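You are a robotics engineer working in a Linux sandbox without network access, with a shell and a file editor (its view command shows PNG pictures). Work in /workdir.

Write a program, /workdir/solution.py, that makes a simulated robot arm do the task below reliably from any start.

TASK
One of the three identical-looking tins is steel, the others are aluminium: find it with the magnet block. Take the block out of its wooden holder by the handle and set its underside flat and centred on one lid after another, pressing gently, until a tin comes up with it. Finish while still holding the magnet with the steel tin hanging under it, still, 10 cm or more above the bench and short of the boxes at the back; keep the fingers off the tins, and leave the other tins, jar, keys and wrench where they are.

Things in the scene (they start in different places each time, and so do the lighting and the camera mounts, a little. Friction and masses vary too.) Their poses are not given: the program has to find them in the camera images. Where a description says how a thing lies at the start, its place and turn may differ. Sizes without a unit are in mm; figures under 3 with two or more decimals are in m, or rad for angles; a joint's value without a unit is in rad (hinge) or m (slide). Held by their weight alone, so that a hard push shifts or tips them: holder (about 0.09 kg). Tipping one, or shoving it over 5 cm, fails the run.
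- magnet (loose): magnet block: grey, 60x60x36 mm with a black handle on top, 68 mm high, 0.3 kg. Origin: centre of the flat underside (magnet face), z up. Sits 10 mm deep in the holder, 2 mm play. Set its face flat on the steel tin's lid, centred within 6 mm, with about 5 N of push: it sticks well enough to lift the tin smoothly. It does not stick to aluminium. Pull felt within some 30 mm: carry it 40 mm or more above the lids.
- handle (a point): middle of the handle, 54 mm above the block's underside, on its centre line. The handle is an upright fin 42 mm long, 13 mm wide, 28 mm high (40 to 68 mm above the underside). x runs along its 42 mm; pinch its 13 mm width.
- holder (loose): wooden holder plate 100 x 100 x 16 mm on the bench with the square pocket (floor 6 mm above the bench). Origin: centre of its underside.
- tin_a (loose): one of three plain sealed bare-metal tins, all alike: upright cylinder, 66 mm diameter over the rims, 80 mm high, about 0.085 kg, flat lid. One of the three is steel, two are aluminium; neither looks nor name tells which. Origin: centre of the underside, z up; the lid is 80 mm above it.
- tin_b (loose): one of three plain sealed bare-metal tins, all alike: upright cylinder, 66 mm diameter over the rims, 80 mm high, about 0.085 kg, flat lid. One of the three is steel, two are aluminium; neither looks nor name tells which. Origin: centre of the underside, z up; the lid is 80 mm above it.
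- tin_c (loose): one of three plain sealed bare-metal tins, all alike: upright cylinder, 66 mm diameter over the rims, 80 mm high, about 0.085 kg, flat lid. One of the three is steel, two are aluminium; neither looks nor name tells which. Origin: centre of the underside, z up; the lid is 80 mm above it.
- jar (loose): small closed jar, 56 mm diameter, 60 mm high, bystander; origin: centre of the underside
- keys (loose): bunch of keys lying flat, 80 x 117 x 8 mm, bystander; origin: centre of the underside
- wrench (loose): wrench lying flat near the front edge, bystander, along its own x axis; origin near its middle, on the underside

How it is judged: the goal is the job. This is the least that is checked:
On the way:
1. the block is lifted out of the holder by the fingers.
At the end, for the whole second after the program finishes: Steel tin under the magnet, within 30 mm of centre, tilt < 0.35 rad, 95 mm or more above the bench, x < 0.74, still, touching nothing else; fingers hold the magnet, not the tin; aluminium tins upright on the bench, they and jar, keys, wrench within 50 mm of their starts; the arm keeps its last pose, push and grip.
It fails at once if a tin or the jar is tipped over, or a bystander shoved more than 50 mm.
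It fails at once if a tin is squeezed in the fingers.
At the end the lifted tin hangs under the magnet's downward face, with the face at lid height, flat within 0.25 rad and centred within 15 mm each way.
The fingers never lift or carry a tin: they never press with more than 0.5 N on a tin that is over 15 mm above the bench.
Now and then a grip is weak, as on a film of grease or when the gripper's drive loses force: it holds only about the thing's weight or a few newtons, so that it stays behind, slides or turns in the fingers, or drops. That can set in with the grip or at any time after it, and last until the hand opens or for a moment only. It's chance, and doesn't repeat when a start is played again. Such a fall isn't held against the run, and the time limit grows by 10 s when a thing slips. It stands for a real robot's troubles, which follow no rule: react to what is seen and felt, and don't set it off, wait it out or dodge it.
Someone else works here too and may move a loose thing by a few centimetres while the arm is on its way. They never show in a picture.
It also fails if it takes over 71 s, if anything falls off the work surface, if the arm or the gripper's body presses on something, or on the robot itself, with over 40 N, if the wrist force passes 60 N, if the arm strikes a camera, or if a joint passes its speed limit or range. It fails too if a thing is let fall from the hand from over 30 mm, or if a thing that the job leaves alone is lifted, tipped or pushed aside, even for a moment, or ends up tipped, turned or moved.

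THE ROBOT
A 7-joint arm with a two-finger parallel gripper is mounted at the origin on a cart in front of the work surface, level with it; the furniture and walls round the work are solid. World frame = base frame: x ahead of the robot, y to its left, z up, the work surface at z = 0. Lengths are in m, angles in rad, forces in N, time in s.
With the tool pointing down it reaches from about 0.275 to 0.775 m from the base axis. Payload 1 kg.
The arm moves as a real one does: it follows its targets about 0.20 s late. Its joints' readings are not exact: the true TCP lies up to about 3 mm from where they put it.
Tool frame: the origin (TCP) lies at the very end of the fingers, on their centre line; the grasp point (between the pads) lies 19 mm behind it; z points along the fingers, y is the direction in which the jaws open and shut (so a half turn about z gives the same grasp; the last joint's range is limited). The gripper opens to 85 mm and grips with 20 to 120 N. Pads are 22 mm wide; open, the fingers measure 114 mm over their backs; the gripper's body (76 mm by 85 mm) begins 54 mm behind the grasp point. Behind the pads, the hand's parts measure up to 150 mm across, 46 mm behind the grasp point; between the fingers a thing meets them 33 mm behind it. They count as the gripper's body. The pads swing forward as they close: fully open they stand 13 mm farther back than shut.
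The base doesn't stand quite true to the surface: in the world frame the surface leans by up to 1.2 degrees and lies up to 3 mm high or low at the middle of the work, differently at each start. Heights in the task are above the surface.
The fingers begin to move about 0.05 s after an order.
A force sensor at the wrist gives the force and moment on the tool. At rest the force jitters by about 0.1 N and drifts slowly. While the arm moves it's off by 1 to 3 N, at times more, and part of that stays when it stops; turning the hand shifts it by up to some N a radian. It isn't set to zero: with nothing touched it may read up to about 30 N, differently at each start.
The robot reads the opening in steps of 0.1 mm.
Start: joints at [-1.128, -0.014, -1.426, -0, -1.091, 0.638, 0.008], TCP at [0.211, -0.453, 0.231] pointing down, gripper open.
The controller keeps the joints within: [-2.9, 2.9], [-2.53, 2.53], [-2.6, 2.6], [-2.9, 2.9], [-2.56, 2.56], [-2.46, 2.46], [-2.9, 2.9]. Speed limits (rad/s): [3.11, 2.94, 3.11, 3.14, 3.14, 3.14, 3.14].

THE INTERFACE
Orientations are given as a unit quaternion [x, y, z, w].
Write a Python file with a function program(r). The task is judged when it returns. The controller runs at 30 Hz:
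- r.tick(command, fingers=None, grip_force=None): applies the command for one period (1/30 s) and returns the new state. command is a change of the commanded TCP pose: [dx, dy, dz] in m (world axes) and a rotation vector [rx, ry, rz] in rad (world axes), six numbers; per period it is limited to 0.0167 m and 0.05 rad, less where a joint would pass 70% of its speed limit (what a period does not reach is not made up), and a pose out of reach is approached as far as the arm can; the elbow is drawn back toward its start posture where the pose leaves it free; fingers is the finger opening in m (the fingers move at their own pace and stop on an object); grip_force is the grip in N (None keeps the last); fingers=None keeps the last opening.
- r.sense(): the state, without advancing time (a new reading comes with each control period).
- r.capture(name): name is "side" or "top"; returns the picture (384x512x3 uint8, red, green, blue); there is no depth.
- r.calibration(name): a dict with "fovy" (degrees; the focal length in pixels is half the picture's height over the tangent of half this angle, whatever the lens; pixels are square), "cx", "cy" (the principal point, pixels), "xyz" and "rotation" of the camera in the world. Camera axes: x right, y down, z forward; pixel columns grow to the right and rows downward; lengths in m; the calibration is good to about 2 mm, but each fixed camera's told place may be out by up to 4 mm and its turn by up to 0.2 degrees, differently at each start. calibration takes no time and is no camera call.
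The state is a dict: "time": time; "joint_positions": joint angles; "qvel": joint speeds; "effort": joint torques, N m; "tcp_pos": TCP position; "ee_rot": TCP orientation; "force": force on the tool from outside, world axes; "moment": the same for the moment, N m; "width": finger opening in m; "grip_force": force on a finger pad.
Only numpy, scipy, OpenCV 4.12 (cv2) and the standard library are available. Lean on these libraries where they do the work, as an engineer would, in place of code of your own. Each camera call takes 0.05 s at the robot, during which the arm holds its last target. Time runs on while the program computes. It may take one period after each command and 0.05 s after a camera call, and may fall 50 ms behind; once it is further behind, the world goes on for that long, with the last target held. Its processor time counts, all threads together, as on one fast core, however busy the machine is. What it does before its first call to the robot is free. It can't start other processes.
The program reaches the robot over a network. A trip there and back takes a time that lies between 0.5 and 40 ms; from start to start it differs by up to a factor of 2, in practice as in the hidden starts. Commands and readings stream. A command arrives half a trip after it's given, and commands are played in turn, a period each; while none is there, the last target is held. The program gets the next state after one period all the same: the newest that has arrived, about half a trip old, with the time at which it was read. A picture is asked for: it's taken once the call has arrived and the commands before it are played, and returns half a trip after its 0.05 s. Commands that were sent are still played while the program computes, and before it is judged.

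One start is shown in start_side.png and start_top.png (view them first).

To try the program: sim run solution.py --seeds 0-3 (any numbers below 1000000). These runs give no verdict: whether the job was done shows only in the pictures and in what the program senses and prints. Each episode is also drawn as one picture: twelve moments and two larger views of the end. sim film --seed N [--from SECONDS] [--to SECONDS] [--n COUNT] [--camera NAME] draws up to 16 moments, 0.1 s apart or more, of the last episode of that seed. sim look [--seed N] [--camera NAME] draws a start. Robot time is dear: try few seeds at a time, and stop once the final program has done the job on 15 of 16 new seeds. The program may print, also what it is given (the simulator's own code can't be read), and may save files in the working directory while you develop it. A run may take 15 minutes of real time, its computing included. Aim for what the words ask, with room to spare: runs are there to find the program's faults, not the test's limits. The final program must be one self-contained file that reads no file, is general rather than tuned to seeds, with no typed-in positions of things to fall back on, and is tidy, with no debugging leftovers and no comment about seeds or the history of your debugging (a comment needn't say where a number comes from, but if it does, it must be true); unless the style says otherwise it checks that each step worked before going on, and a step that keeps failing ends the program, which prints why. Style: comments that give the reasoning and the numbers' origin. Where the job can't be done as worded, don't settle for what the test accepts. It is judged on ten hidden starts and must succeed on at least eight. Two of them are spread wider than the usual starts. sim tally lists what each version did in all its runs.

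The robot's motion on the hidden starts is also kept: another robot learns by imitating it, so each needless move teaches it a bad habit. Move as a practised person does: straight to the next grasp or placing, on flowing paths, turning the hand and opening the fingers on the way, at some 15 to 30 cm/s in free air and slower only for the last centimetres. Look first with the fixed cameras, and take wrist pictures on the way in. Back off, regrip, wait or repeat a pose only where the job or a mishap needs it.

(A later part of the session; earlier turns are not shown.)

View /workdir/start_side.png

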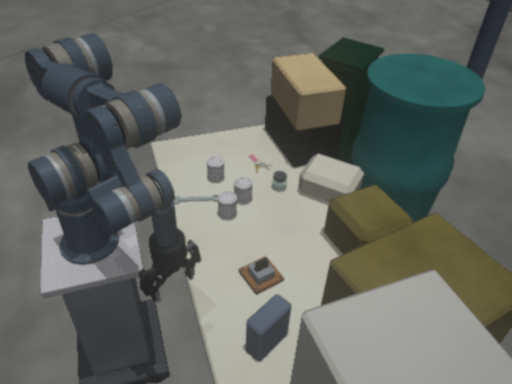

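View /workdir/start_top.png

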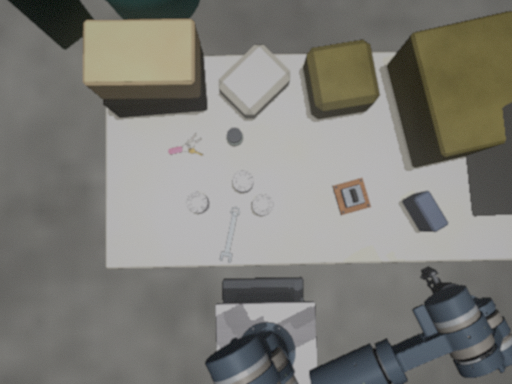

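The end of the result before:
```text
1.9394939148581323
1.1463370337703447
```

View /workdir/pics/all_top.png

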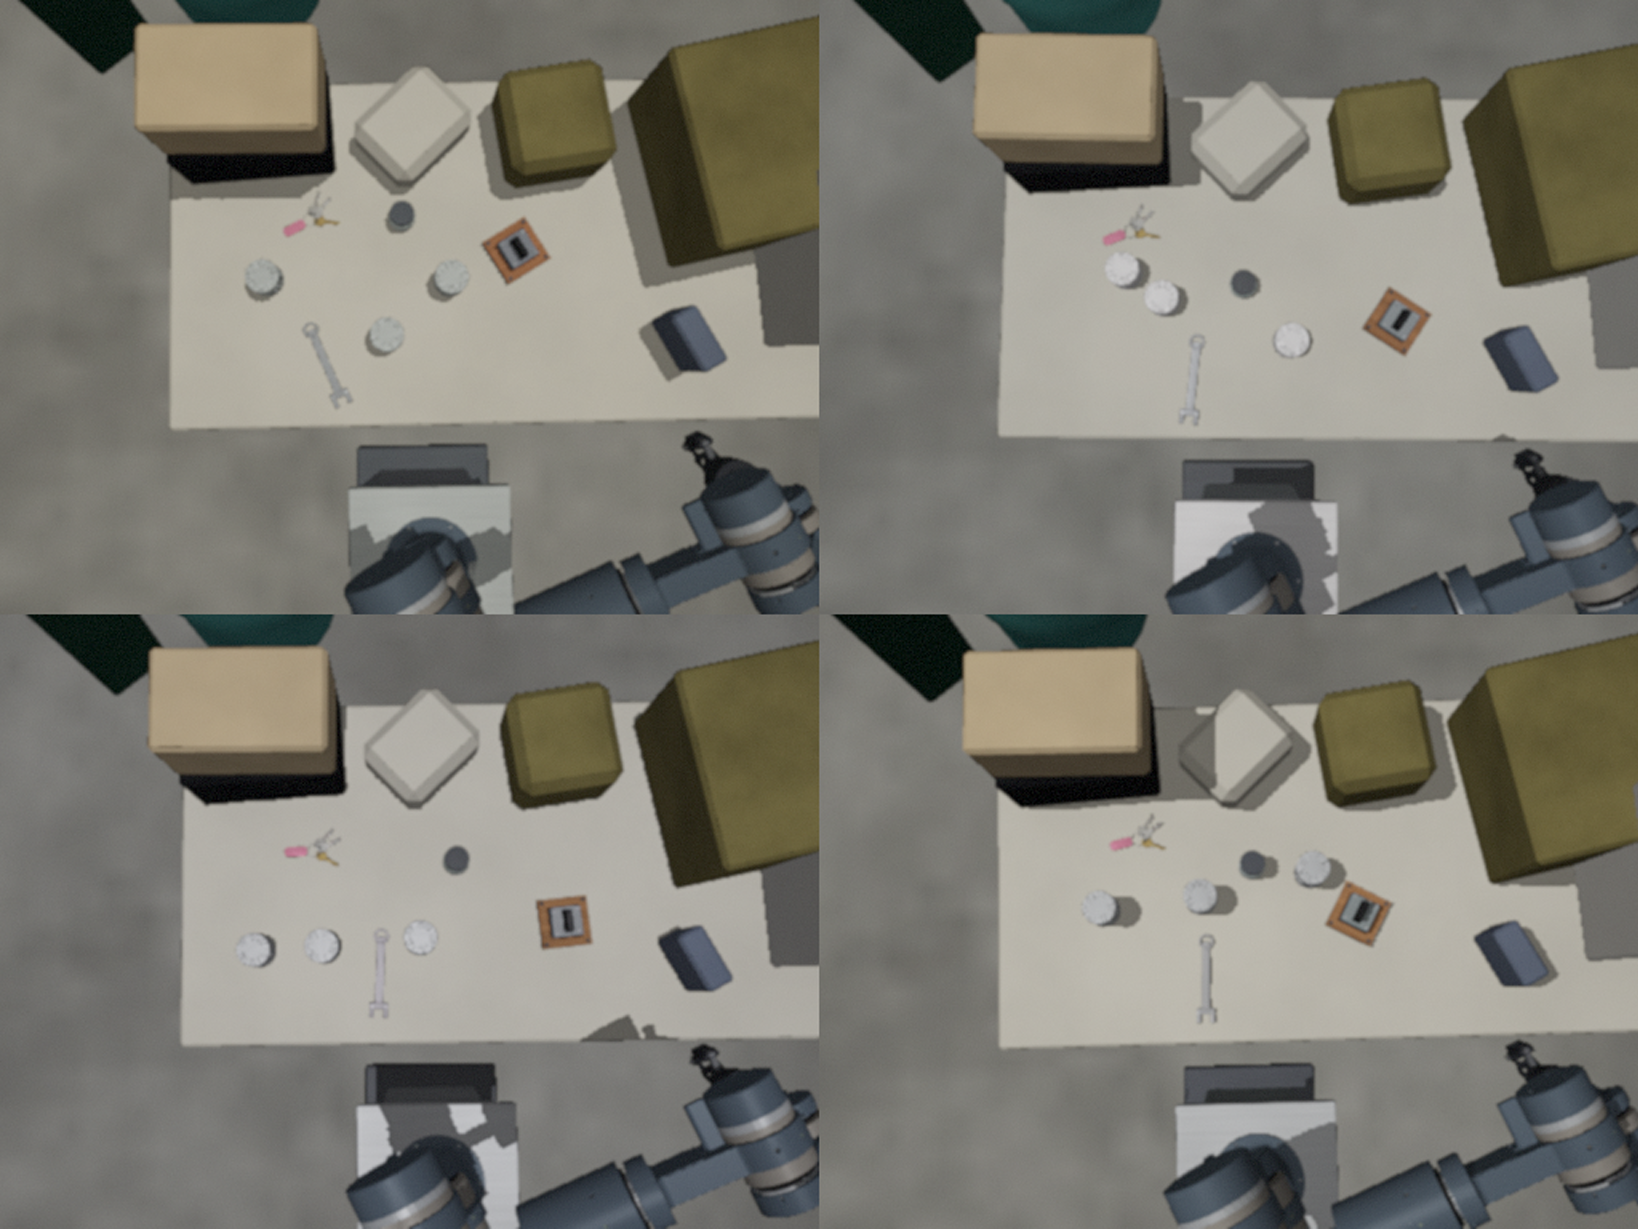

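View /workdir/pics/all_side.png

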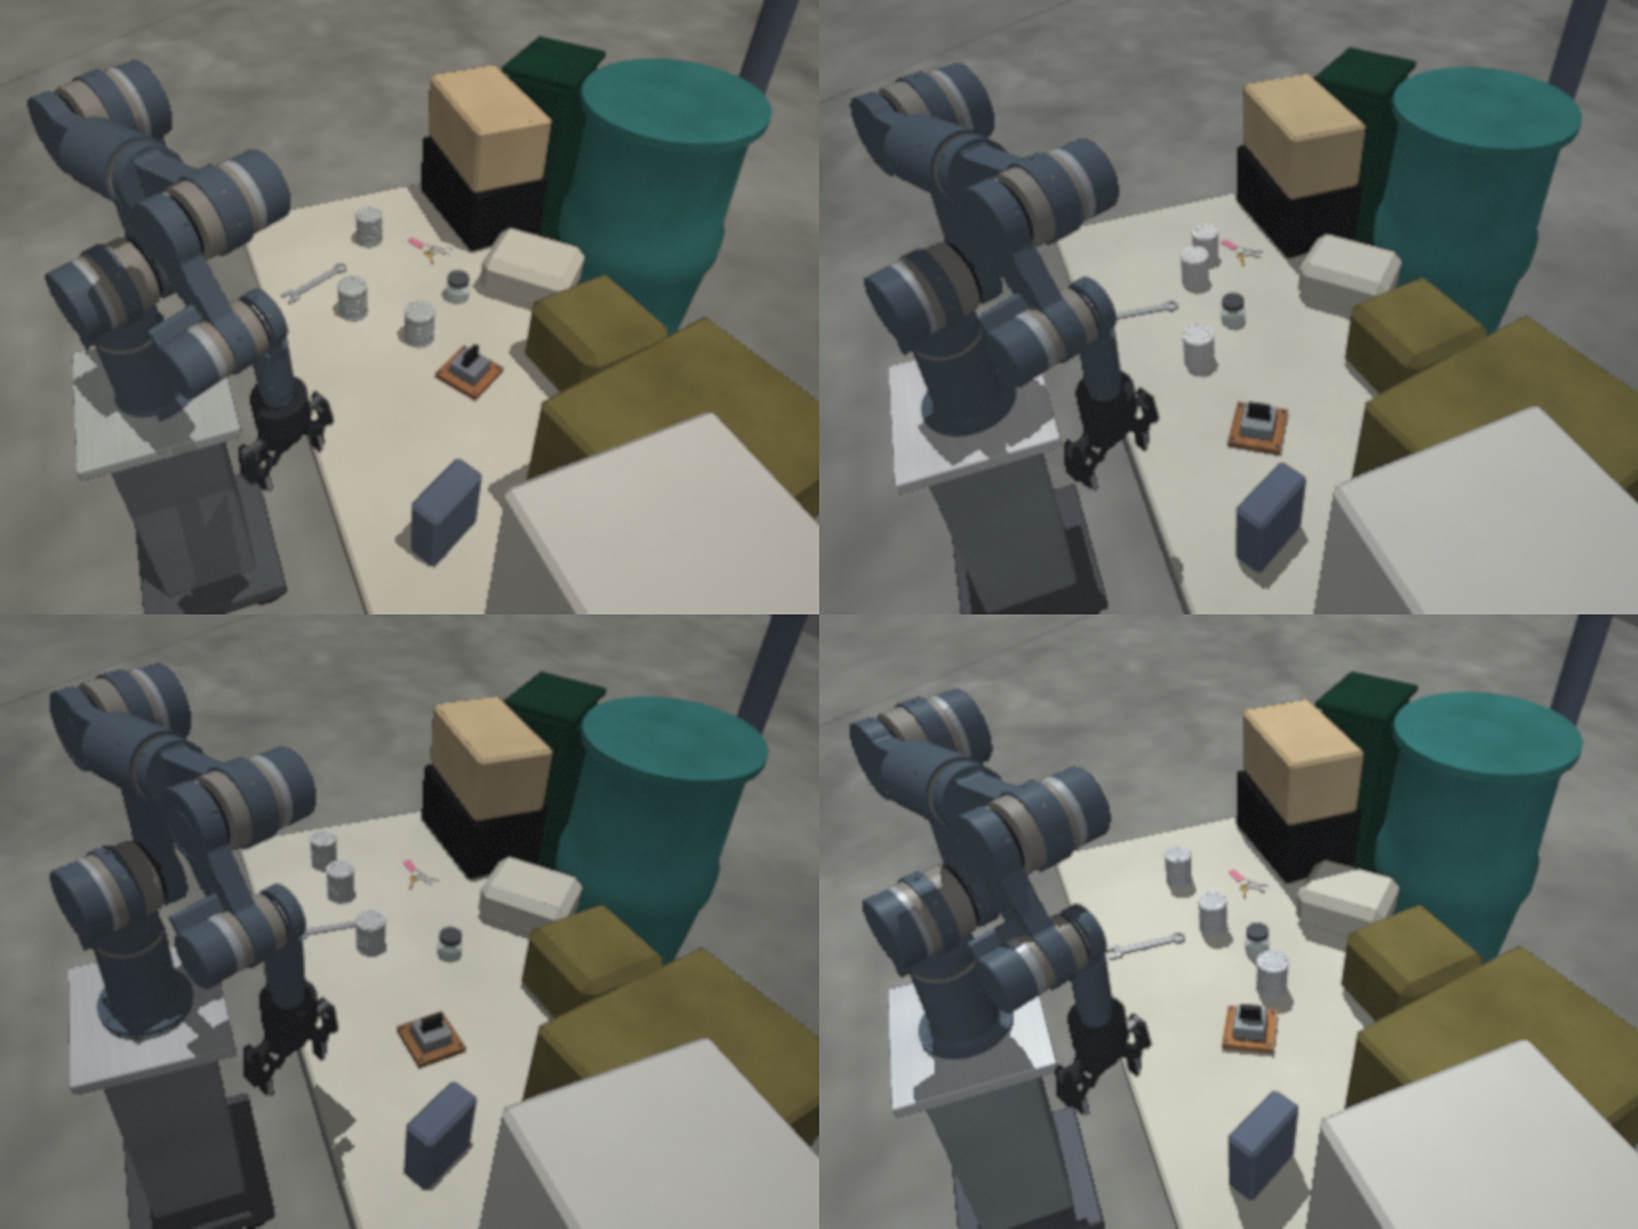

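```bash
cd /workdir; cat > v2.py <<'E'
import pickle,glob,cv2,numpy as np
fs=sorted(glob.glob('data/g_*'))
D=[pickle.load(open(f,'rb')) for f in fs]
for n,(x0,x1,y0,y1) in(('top',(130,400,110,270)),('side',(170,330,110,290))):
    rows=[]
    for d in D:
        a=d[n][0][y0:y1,x0:x1]
        f=a.astype(float)
        c=np.log(f[...,2]+1)-np.log(f[...,:2].mean(2)+1)
        c=np.clip(128+c*700,0,255).astype(np.uint8)
        rows.append(np.hstack([a[...,::-1],np.dstack([c]*3)]))
    im=np.vstack(rows) if n=='top' else np.vstack([np.hstack(rows[:2]),np.hstack(rows[2:])])
    cv2.imwrite(f'pics/z_{n}.png',cv2.resize(im,None,fx=3,fy=3,interpolation=cv2.INTER_CUBIC))
E
python3 v2.py
```

View /workdir/pics/z_top.png

View /workdir/pics/z_side.png

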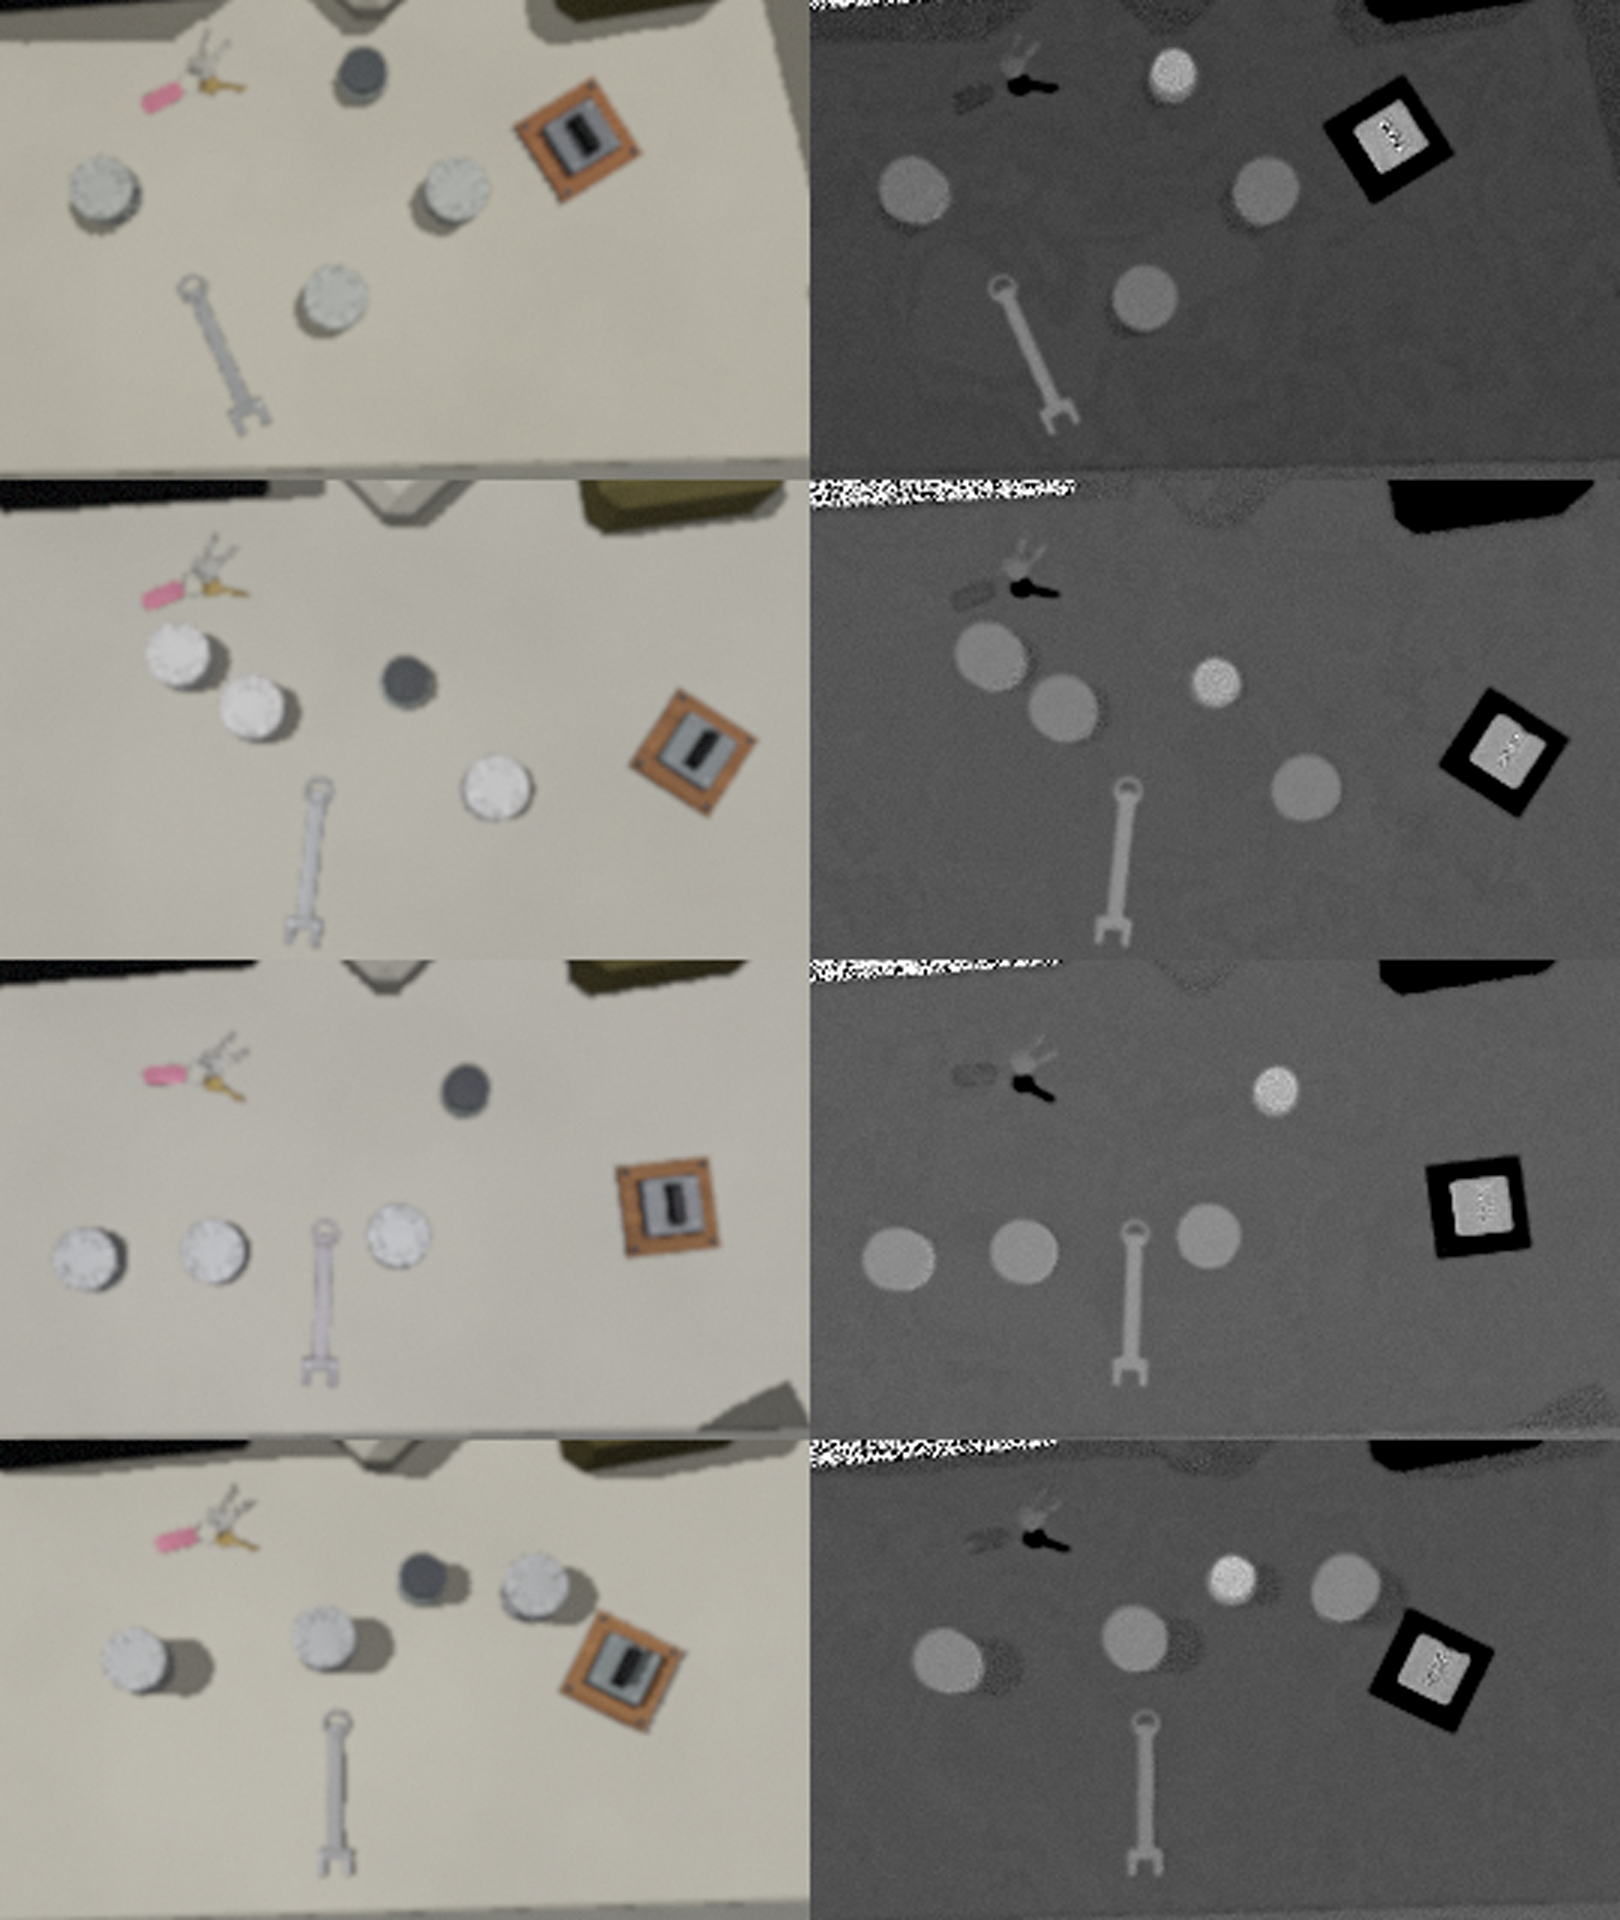

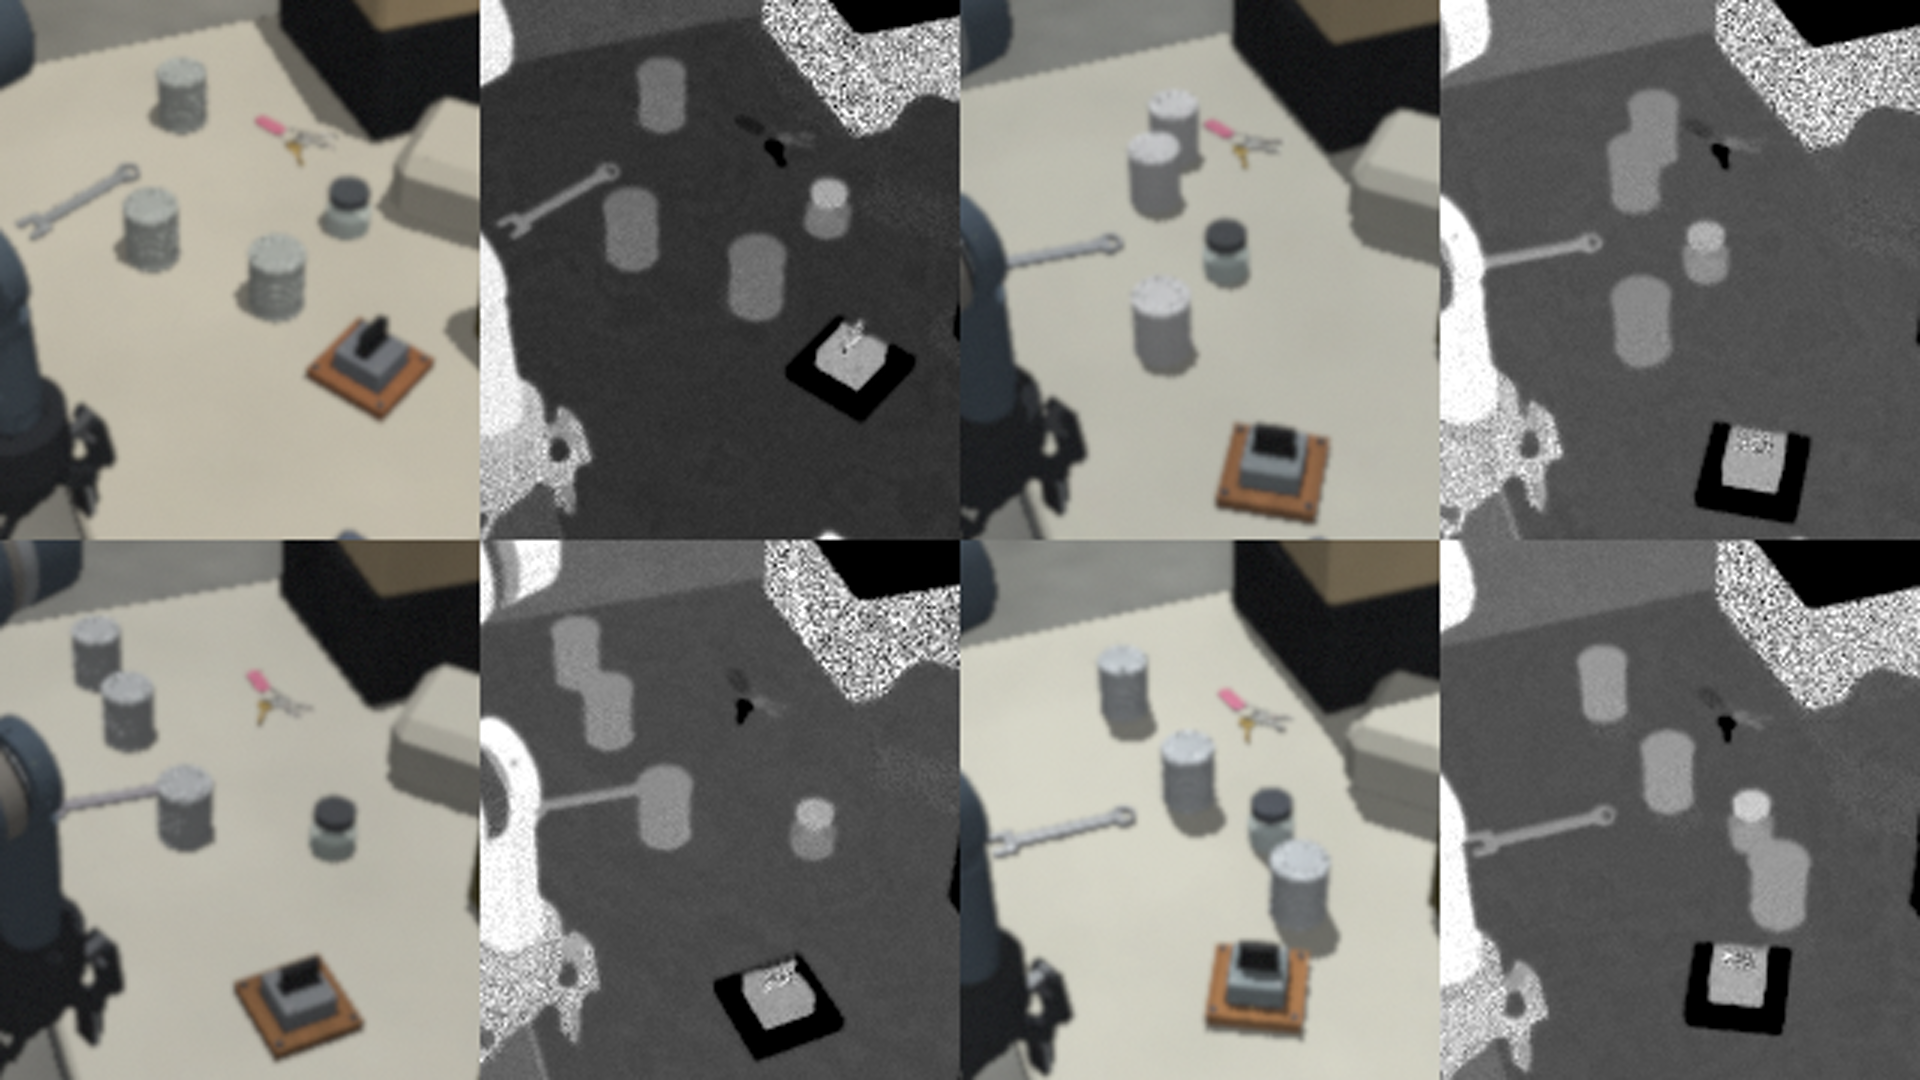

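```bash
cd /workdir; cat > dist.py <<'E'
import pickle,glob,cv2,numpy as np
from scipy.ndimage import map_coordinates as mc, gaussian_filter1d as g1
from scipy.optimize import least_squares
fs=sorted(glob.glob('data/g_*'))
D=[pickle.load(open(f,'rb')) for f in fs]
for n in('top','side'):
  for d in D:
    c=d[n+'_cal'];f=192/np.tan(np.radians(c['fovy']/2))
    g=np.mean(d[n],0).mean(2).astype(np.float32)
    segs=cv2.createLineSegmentDetector().detect(g.astype(np.uint8))[0][:,0]
    L=[]
    for s in segs:
        a,b=s[:2],s[2:];l=np.linalg.norm(b-a)
        if l<90: continue
        t=(b-a)/l;nn=np.array([-t[1],t[0]]);P=[]
        o=np.arange(-4,4.01,.25)
        for u in np.arange(4,l-4,1.):
            p=a+u*t+o[:,None]*nn
            v=mc(g,[p[:,1],p[:,0]],order=1,mode='nearest');dv=np.abs(np.gradient(v));dv=np.maximum(dv-.3*dv.max(),0)
            P.append(a+u*t+nn*(dv@o)/dv.sum())
        L.append(np.array(P))
    def res(k,LL):
        R=[]
        for P in LL:
            x=(P-[c['cx'],c['cy']])/f;u=x.copy()
            for _ in range(8):u=x/(1+k[0]*(u**2).sum(1,keepdims=True))
            u=u-u.mean(0);R.append(u@np.linalg.svd(u,full_matrices=False)[2][1]*f)
        return np.concatenate([r*np.sign(r[0]) if 0 else np.abs(r) for r in R])
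    ks=np.arange(-.25,.2,.005)
    e=[np.mean(np.minimum(res([k],L),.7)**2) for k in ks]
    print(n,len(L),'k',ks[np.argmin(e)].round(3),np.sqrt(min(e)),np.sqrt(e[50]),[(int(len(P)),float(ks[np.argmin([np.mean(res([k],[P])**2) for k in ks])].round(3))) for P in L])
E
python3 dist.py
```

```text
top 10 k 0.025 0.19539835985328297 0.2005560941640341 [(103, 0.095), (93, 0.195), (96, 0.01), (86, 0.195), (395, 0.025), (100, 0.14), (87, 0.13), (133, 0.005), (86, 0.195), (118, 0.155)]
top 9 k 0.0 0.23010036809351098 0.23010036809351098 [(98, -0.25), (97, 0.055), (91, 0.195), (95, -0.11), (153, 0.035), (296, -0.005), (88, -0.13), (99, 0.05), (114, 0.06)]
top 7 k 0.035 0.25387095892229455 0.2555042571535108 [(83, 0.195), (96, 0.04), (89, -0.21), (149, 0.06), (238, 0.02), (96, 0.195), (86, -0.1)]
top 10 k 0.025 0.24791633417732645 0.2517978384317146 [(111, -0.25), (90, 0.195), (94, -0.175), (95, -0.25), (99, 0.075), (389, 0.02), (150, 0.195), (89, 0.195), (85, 0.195), (110, -0.015)]
side 3 k 0.1 0.1838217204592224 0.18708463048538154 [(128, 0.085), (88, 0.195), (98, 0.195)]
side 5 k -0.07 0.3226350356959768 0.32364821956035505 [(123, -0.07), (110, 0.195), (83, 0.195), (104, 0.195), (87, 0.195)]
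side 3 k -0.13 0.3894295428571687 0.3956967120539491 [(93, 0.195), (122, -0.08), (105, -0.25)]
side 3 k -0.035 0.177149064868562 0.178056155882128 [(122, 0.02), (91, 0.195), (97, -0.13)]
```

```bash
cd /workdir; cat > v3.py <<'E'
import pickle,glob,cv2,numpy as np
fs=sorted(glob.glob('data/g_*'))
D=[pickle.load(open(f,'rb')) for f in fs]
C={'top':[(323,156),(361,200),(353,192),(338,186)],'side':[(293,230),(275,266),(270,264),(269,257)]}
rows=[]
for n in C:
    r1=[];r2=[]
    for d,(u,v) in zip(D,C[n]):
        a=d[n][0][v-28:v+28,u-28:u+28];f=a.astype(float)
        Y=f[...,:2].mean(2);k=np.median((f[...,2]/Y)[[0,-1]]);q=(f[...,2]-k*Y)
        r1.append(a[...,::-1]);r2.append(np.dstack([np.clip(128+q*4,0,255).astype(np.uint8)]*3))
        print(n,k,a[0,0],a[28,28],a[24,28],a[28,35],a[28,41])
    rows+=[np.hstack(r1),np.hstack(r2)]
cv2.imwrite('pics/z.png',cv2.resize(np.vstack(rows),None,fx=7,fy=7,interpolation=cv2.INTER_NEAREST))
E
python3 v3.py
```

View /workdir/pics/z.png

```text
top 0.9157303370786517 [178 174 161] [19 20 22] [31 30 31] [109 111 113] [133 106  94]
top 0.9401709401709402 [178 175 166] [34 33 32] [117 122 124] [124 128 131] [125 109 100]
top 0.9515669515669516 [177 174 167] [35 34 36] [28 28 28] [135 137 141] [136  98  68]
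top 0.9340659340659341 [168 170 171] [27 27 29] [39 41 43] [105 111 111] [135  97  65]
side 0.893048128342246 [106 108 105] [104 106 111] [27 27 29] [106 108 112] [117  83  62]
side 0.9351351351351351 [185 185 173] [125 132 136] [78 82 85] [122 128 132] [139  99  68]
side 0.925531914893617 [186 183 172] [117 120 124] [91 95 97] [89 90 93] [123  90  63]
side 0.9349397590361446 [211 210 197] [122 132 135] [46 49 50] [131 137 140] [170 123  83]
```

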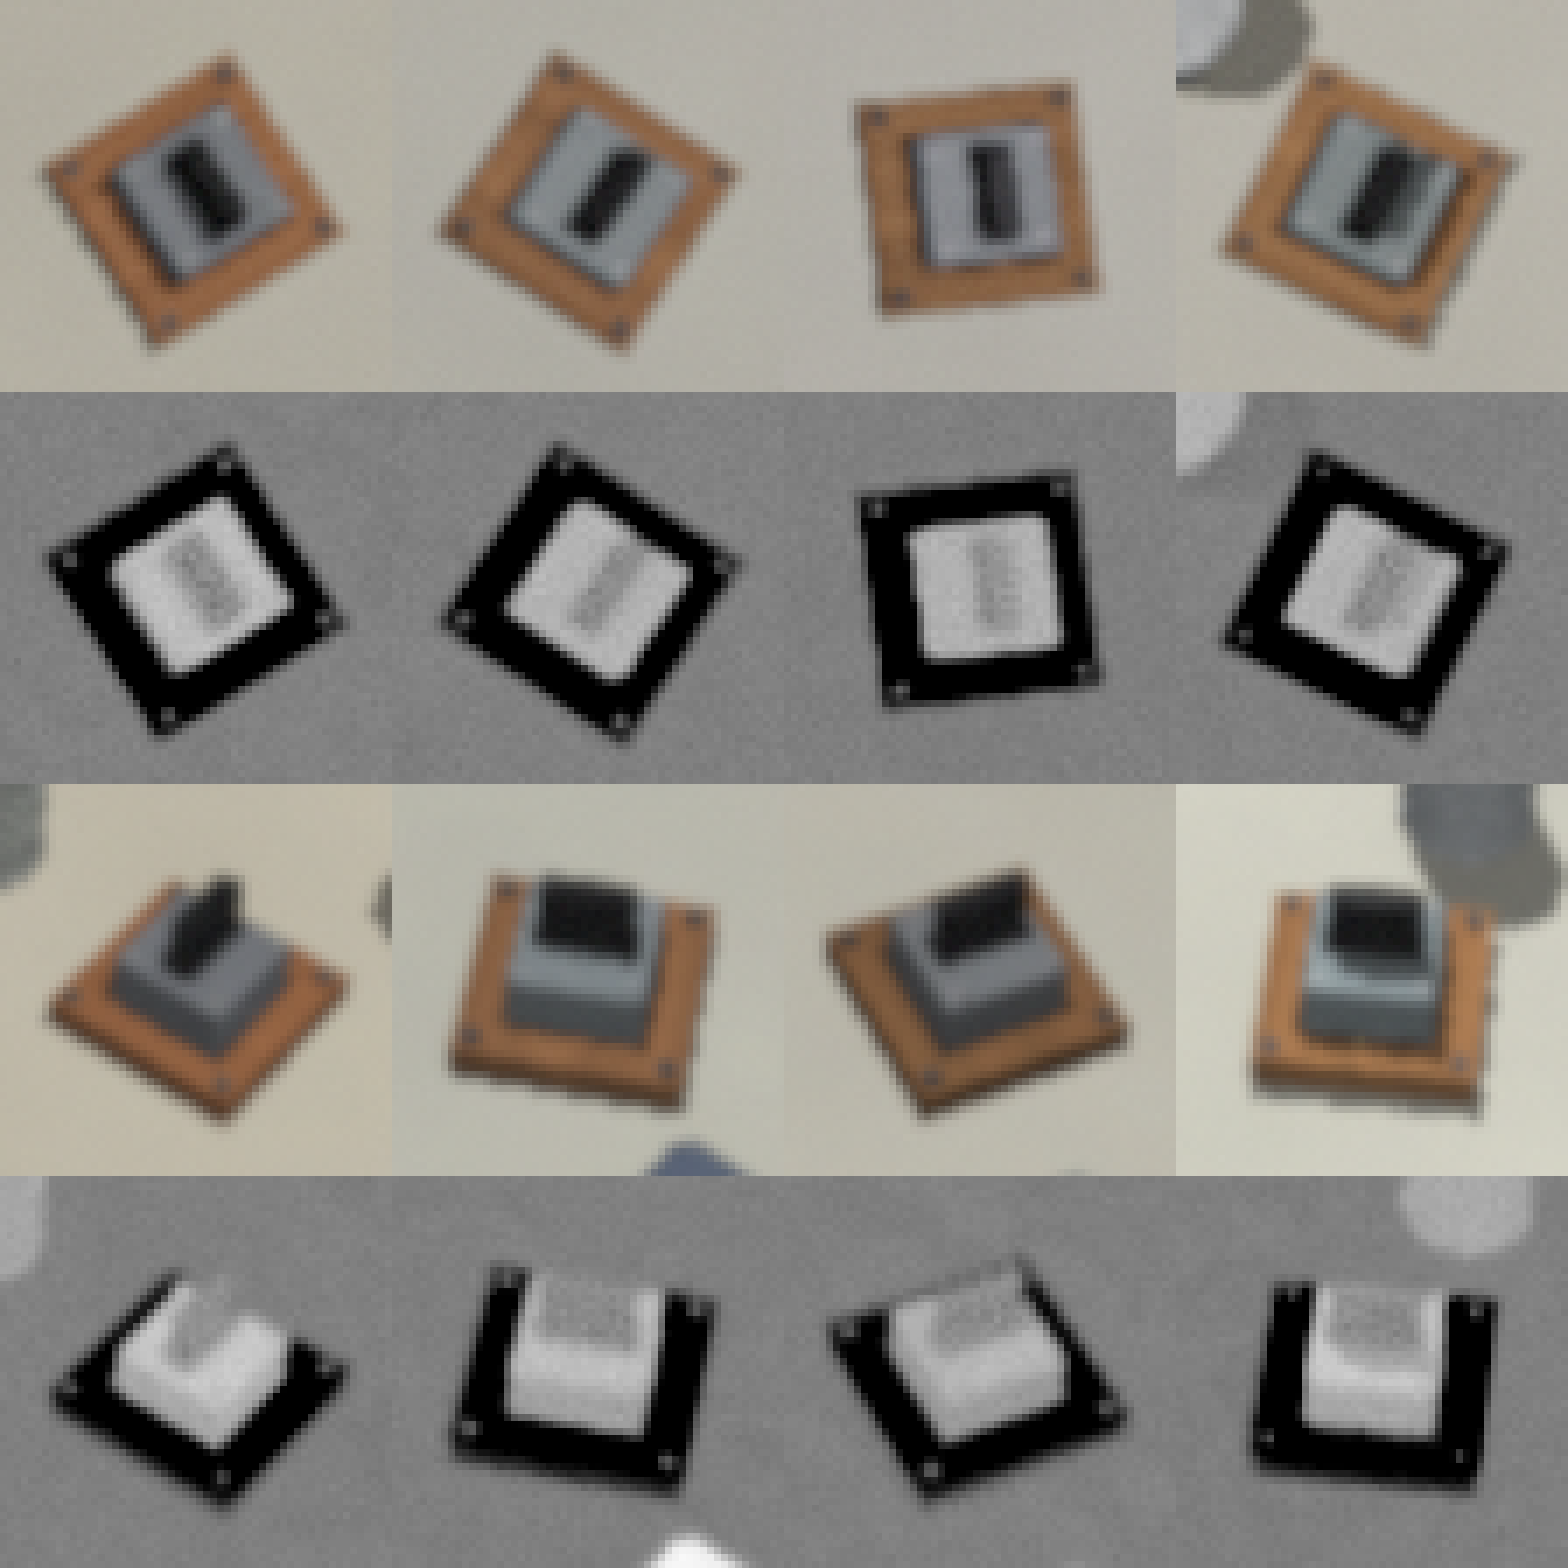

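```bash
cd /workdir; cat > p_vision.py <<'E'
import cv2
import numpy as np
from scipy.optimize import least_squares
from scipy.spatial.transform import Rotation
from scipy.special import expit

UP = np.array([0.0, 0.0, 1.0])
TIN_R, TIN_H = 0.033, 0.080
POCKET_FLOOR = 0.006

def box(length, width, z0, z1):
    return np.array([[x * length / 2, y * width / 2, z] for x in (-1, 1) for y in (-1, 1) for z in (z0, z1)])

def cylinder(radius, z0, z1):
    a = np.linspace(0, 2 * np.pi, 20, endpoint=False)
    return np.vstack([np.c_[radius * np.cos(a), radius * np.sin(a), np.full(20, z)] for z in (z0, z1)])

TIN = [cylinder(TIN_R, 0, TIN_H), cylinder(TIN_R, TIN_H, TIN_H)]
HOLDER = [box(0.1, 0.1, 0, 0.016), box(0.1, 0.1, 0.016, 0.016)]
BLOCK = [box(0.06, 0.06, 0, 0.036), box(0.06, 0.06, 0.036, 0.036), box(0.042, 0.013, 0.036, 0.068)]
SEATED = [box(0.06, 0.06, 0.010, 0.036)] + BLOCK[1:]

def placed(shape, pos, yaw=0.0):
    c, s = np.cos(yaw), np.sin(yaw)
    turn = np.array([[c, s, 0], [-s, c, 0], [0, 0, 1]])
    return [part @ turn + pos[:3] for part in shape]

class View:
    def __init__(self, rgb, cal):
        self.eye = np.asarray(cal["xyz"], float)
        self.axes = Rotation.from_quat(cal["rotation"]).as_matrix()
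        self.focal = rgb.shape[0] / 2 / np.tan(np.radians(cal["fovy"]) / 2)
        self.centre = np.array([cal["cx"], cal["cy"]])
        rgb = rgb.astype(np.float32)
        light = (rgb[..., 0] + rgb[..., 1]) / 2 + 1
        self.work = self.mask([box(0.45, 0.9, 0, 0) + [0.5, 0, 0]])
        l, b = light[self.work][::7], rgb[..., 2][self.work][::7]
        level = np.percentile(l, 70)
        lit = np.abs(l / level - 1) < 0.1
        self.light = light / level
        self.tint = (rgb[..., 2] - np.median(b[lit] / l[lit]) * light) / level
        self.hue = self.tint / self.light

    def project(self, points):
        p = (np.asarray(points) - self.eye) @ self.axes
        return p[..., :2] / p[..., 2:] * self.focal + self.centre

    def point(self, pixel, z):
        ray = self.axes @ np.r_[(np.asarray(pixel) - self.centre) / self.focal, 1]
        return self.eye + ray * (z - self.eye[2]) / ray[2]

    def outline(self, solid):
        return cv2.convexHull(self.project(solid).astype(np.float32), returnPoints=False)[:, 0]

    def mask(self, solids, grow=0):
        m = np.zeros((384, 512), np.uint8)
        for s in solids:
            poly = np.round(self.project(s)[self.outline(s)] * 16).astype(np.int32)
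            cv2.fillConvexPoly(m, poly, 1, shift=4)
            if grow:
                cv2.polylines(m, [poly], True, 1, 2 * grow, shift=4)
        return m > 0

    def cover(self, solid, pixels):
        poly = self.project(solid)[self.outline(solid)]
        edge = np.roll(poly, -1, 0) - poly
        normal = edge[:, ::-1] * [1, -1] / (np.linalg.norm(edge, axis=1, keepdims=True) + 1e-9)
        outside = (normal @ pixels.T - (normal * poly).sum(1)[:, None]).max(0)
        return expit(-outside / BLUR)
BLUR=0.45
def fit(views, model, start, hidden=(), noise=0.015):
    p = np.array(start, float)
    for _ in range(2):
        patches = []
        for v in views:
            rows, cols = np.nonzero(v.mask(model(p), 3) & ~v.mask(hidden, 1))
            patches.append((v, np.c_[cols, rows].astype(float), v.tint[rows, cols]))
        def misfit(p):
            solids, out = model(p), []
            for v, pixels, tint in patches:
                free, layers = 1.0, []
                for s in solids[::-1]:
                    c = v.cover(s, pixels)
                    layers.append(c * free)
                    free = free * (1 - c)
                a = np.array(layers)
                out.append(np.linalg.solve(a @ a.T + 1e-3*np.eye(len(a)), a @ tint) @ a - tint)
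            return np.concatenate(out)
        res = least_squares(misfit, p, loss="cauchy", f_scale=noise, x_scale='jac', max_nfev=10, xtol=1e-4, ftol=1e-3)
        p = res.x
    return p, np.sqrt(np.mean(res.fun**2))

def find_tins(top):
    metal = ((top.hue > 0.045) & (top.hue < 0.14) & (top.light > 0.35)).astype(np.float32)
    radius = TIN_R * top.focal / (top.eye[2] - TIN_H)
    d = np.hypot(*np.mgrid[-18:19, -18:19])
    disc, ring = d < radius - 1, (d > radius + 2) & (d < radius + 6)
    score = cv2.filter2D(metal, -1, disc / disc.sum() - ring / ring.sum())*top.mask([box(0.55, 1.2, 0, TIN_H) + [0.5, 0, 0]])
    out=[]
    for _ in range(4):
        _, best, _, at = cv2.minMaxLoc(score)
        out.append((best, top.point(at, TIN_H / 2) - UP * TIN_H / 2))
        cv2.circle(score, at, int(1.7 * radius), 0, -1)
    return out

def find_holder(top):
    wood = ((top.hue < -0.2) & (top.light > 0.2)).astype(np.uint8)
    out=[]
    for c in cv2.findContours(wood, cv2.RETR_EXTERNAL, cv2.CHAIN_APPROX_NONE)[0]:
        if len(c)<60 or len(c)>200: continue
        pts=np.array([top.point(p,0.016)[:2] for p in cv2.convexHull(c)[:,0]],np.float32)
        (x,y),(w,h),a=cv2.minAreaRect(pts)
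        out.append((abs(w-.1)+abs(h-.1),x,y,np.radians(a)))
    return min(out)
E
cat > t1.py <<'E'
import pickle,glob,time,p_vision as V
from p_vision import *
np.set_printoptions(precision=4,suppress=True,linewidth=150)
for f in sorted(glob.glob('data/g_*')):
    d=pickle.load(open(f,'rb'))
    for k in (0,1):
        t0=time.time()
        top,side=[View(d[n][k],d[n+'_cal']) for n in('top','side')]
        t1=time.time()
        T=find_tins(top);print('scores',[round(s,2) for s,_ in T]) if k==0 else 0
        T=sorted([t for _,t in T[:3]],key=lambda t:t[1])
        for i,t in enumerate(T):
            hid=sum([placed(TIN[:1],o) for o in T if o is not t],[])
            p,e=fit([top,side],lambda p:placed(TIN,p),t,hid);print('  tin',p,round(e,4),p-t)
        s,x,y,a=find_holder(top)
        def dark(a):return top.light[top.mask(placed(BLOCK[2:],np.array([x,y,.006]),a))].mean()
        a=min([a,a-np.pi/2],key=dark)
        p,e=fit([top,side],lambda p:placed(HOLDER,p,p[3])+placed(SEATED,p[:3]+[p[4],p[5],.006],p[3]),[x,y,0,a,0,0],noise=.03);print('  hol',p,round(e,4),s,'time',t1-t0,time.time()-t1)
E
OMP_NUM_THREADS=1 python3 t1.py
```

```text
scores [1.0, 1.0, 1.0, 0.69]
  tin [ 0.5627 -0.0464 -0.0092] 0.01 [ 0.004   0.0001 -0.0092]
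  tin [ 0.4525  0.0815 -0.0083] 0.01 [ 0.0011 -0.0026 -0.0083]
  tin [ 0.5675  0.3195 -0.0094] 0.0095 [ 0.0019 -0.0039 -0.0094]
  hol [ 0.6155 -0.1804 -0.0199  0.5423  0.0001 -0.0004] 0.041 0.00774405598640443 time 0.02829289436340332 0.5767698287963867
  tin [ 0.5627 -0.0462 -0.0093] 0.0102 [ 0.004   0.0003 -0.0093]
  tin [ 0.4524  0.0816 -0.0084] 0.0101 [ 0.0041 -0.0025 -0.0084]
  tin [ 0.5676  0.3195 -0.0094] 0.0095 [ 0.0019 -0.0039 -0.0094]
  hol [ 0.6155 -0.1804 -0.02    0.542   0.0001 -0.0004] 0.041 0.007634353637695324 time 0.017845869064331055 0.49962449073791504
scores [1.0, 1.0, 1.0, 0.77]
  tin [ 0.4645 -0.0638 -0.0018] 0.0076 [-0.0045  0.0039 -0.0018]
  tin [0.5472 0.1849 0.0047] 0.0067 [-0.006  -0.0054  0.0047]
  tin [0.6011 0.262  0.0031] 0.0089 [-0.0059 -0.005   0.0031]
  hol [ 0.5077 -0.2785 -0.0024 -0.5862 -0.0013  0.0004] 0.0336 0.007461701333522808 time 0.011211872100830078 0.42017102241516113
  tin [ 0.4646 -0.0638 -0.002 ] 0.008 [-0.0044  0.0008 -0.002 ]
  tin [0.5472 0.1849 0.0046] 0.0069 [-0.006  -0.0022  0.0046]
  tin [0.6011 0.2622 0.0027] 0.0089 [-0.0059 -0.0016  0.0027]
  hol [ 0.5077 -0.2785 -0.0025 -0.586  -0.0013  0.0005] 0.0336 0.007472847402095806 time 0.0070879459381103516 0.4251372814178467
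scores [1.0, 1.0, 1.0, 0.79]
  tin [ 0.4781  0.0231 -0.0064] 0.008 [-0.0037  0.002  -0.0064]
  tin [ 0.4641  0.2145 -0.004 ] 0.0057 [-0.0013 -0.0061 -0.004 ]
  tin [ 0.4587  0.3466 -0.0064] 0.007 [-0.0021 -0.0038 -0.0064]
  hol [ 0.5102 -0.2672 -0.0071  0.0992 -0.001  -0.0001] 0.0209 0.008451272547245037 time 0.0060460567474365234 0.394301176071167
  tin [ 0.478   0.0231 -0.0065] 0.0079 [-0.0038 -0.0012 -0.0065]
  tin [ 0.4641  0.2144 -0.0037] 0.0057 [-0.0013 -0.0062 -0.0037]
  tin [ 0.4588  0.3467 -0.0066] 0.007 [-0.002  -0.0037 -0.0066]
  hol [ 0.5102 -0.2672 -0.007   0.0998 -0.001  -0.    ] 0.0209 0.008901138603687297 time 0.004048824310302734 0.40098094940185547
scores [1.0, 1.0, 1.0, 0.71]
  tin [ 0.6109 -0.1227  0.0011] 0.01 [-0.0078  0.0042  0.0011]
  tin [0.5632 0.098  0.0049] 0.0075 [-0.0078 -0.0039  0.0049]
  tin [0.5457 0.2945 0.0081] 0.0082 [-0.0057 -0.0065  0.0081]
  hol [ 0.5262 -0.2176 -0.0023 -0.4908 -0.0009 -0.0007] 0.0268 0.006266129016876232 time 0.00779271125793457 0.39765000343322754
  tin [ 0.6109 -0.1227  0.001 ] 0.01 [-0.0045  0.004   0.001 ]
  tin [0.5632 0.098  0.0048] 0.0075 [-0.0078 -0.0038  0.0048]
  tin [0.5457 0.2946 0.0079] 0.0082 [-0.0024 -0.0032  0.0079]
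  hol [ 0.5262 -0.2176 -0.0024 -0.4907 -0.0009 -0.0006] 0.0268 0.006243136525154125 time 0.00561213493347168 0.36582493782043457
```

```bash
cd /workdir; cat > t2.py <<'E'
import pickle,glob,time,p_vision as V
from p_vision import *
def crop(v,img,solids,c,h=26,S=7):
    u,w=np.round(v.project(c)).astype(int)
    a=cv2.resize(np.ascontiguousarray(img[w-h:w+h,u-h:u+h,::-1]),None,fx=S,fy=S,interpolation=cv2.INTER_CUBIC)
    for s in solids:
        p=(v.project(s)[v.outline(s)]-[u-h,w-h]+.5)*S-.5
        cv2.polylines(a,[np.round(p).astype(np.int32)],True,(0,255,0),1)
    return a
if __name__=='__main__':
  rows=[]
  for f in sorted(glob.glob('data/g_*')):
    d=pickle.load(open(f,'rb'));k=0
    top,side=[View(d[n][k],d[n+'_cal']) for n in('top','side')]
    T=find_tins(top);T=sorted([t for _,t in T[:3]],key=lambda t:t[1]);t=T[0]
    pt,e=fit([top,side],lambda p:placed(TIN,p),t)
    s,x,y,a=find_holder(top)
    def dark(a):return top.light[top.mask(placed(BLOCK[2:],np.array([x,y,.006]),a))].mean()
    a=min([a,a-np.pi/2],key=dark)
    m=lambda p:placed(HOLDER,p,p[3])+placed(SEATED,p[:3]+[p[4],p[5],.006],p[3])
    p,e=fit([top,side],m,[x,y,0,a,0,0],noise=.03)
    rows.append(np.hstack([crop(v,d[n][0],placed(TIN,pt),pt+[0,0,.04]) for v,n in((top,'top'),(side,'side'))]+[crop(v,d[n][0],m(p),p[:3]+[0,0,.02]) for v,n in((top,'top'),(side,'side'))]))
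  cv2.imwrite('pics/z.png',np.vstack(rows))
E
python3 t2.py
```

View /workdir/pics/z.png

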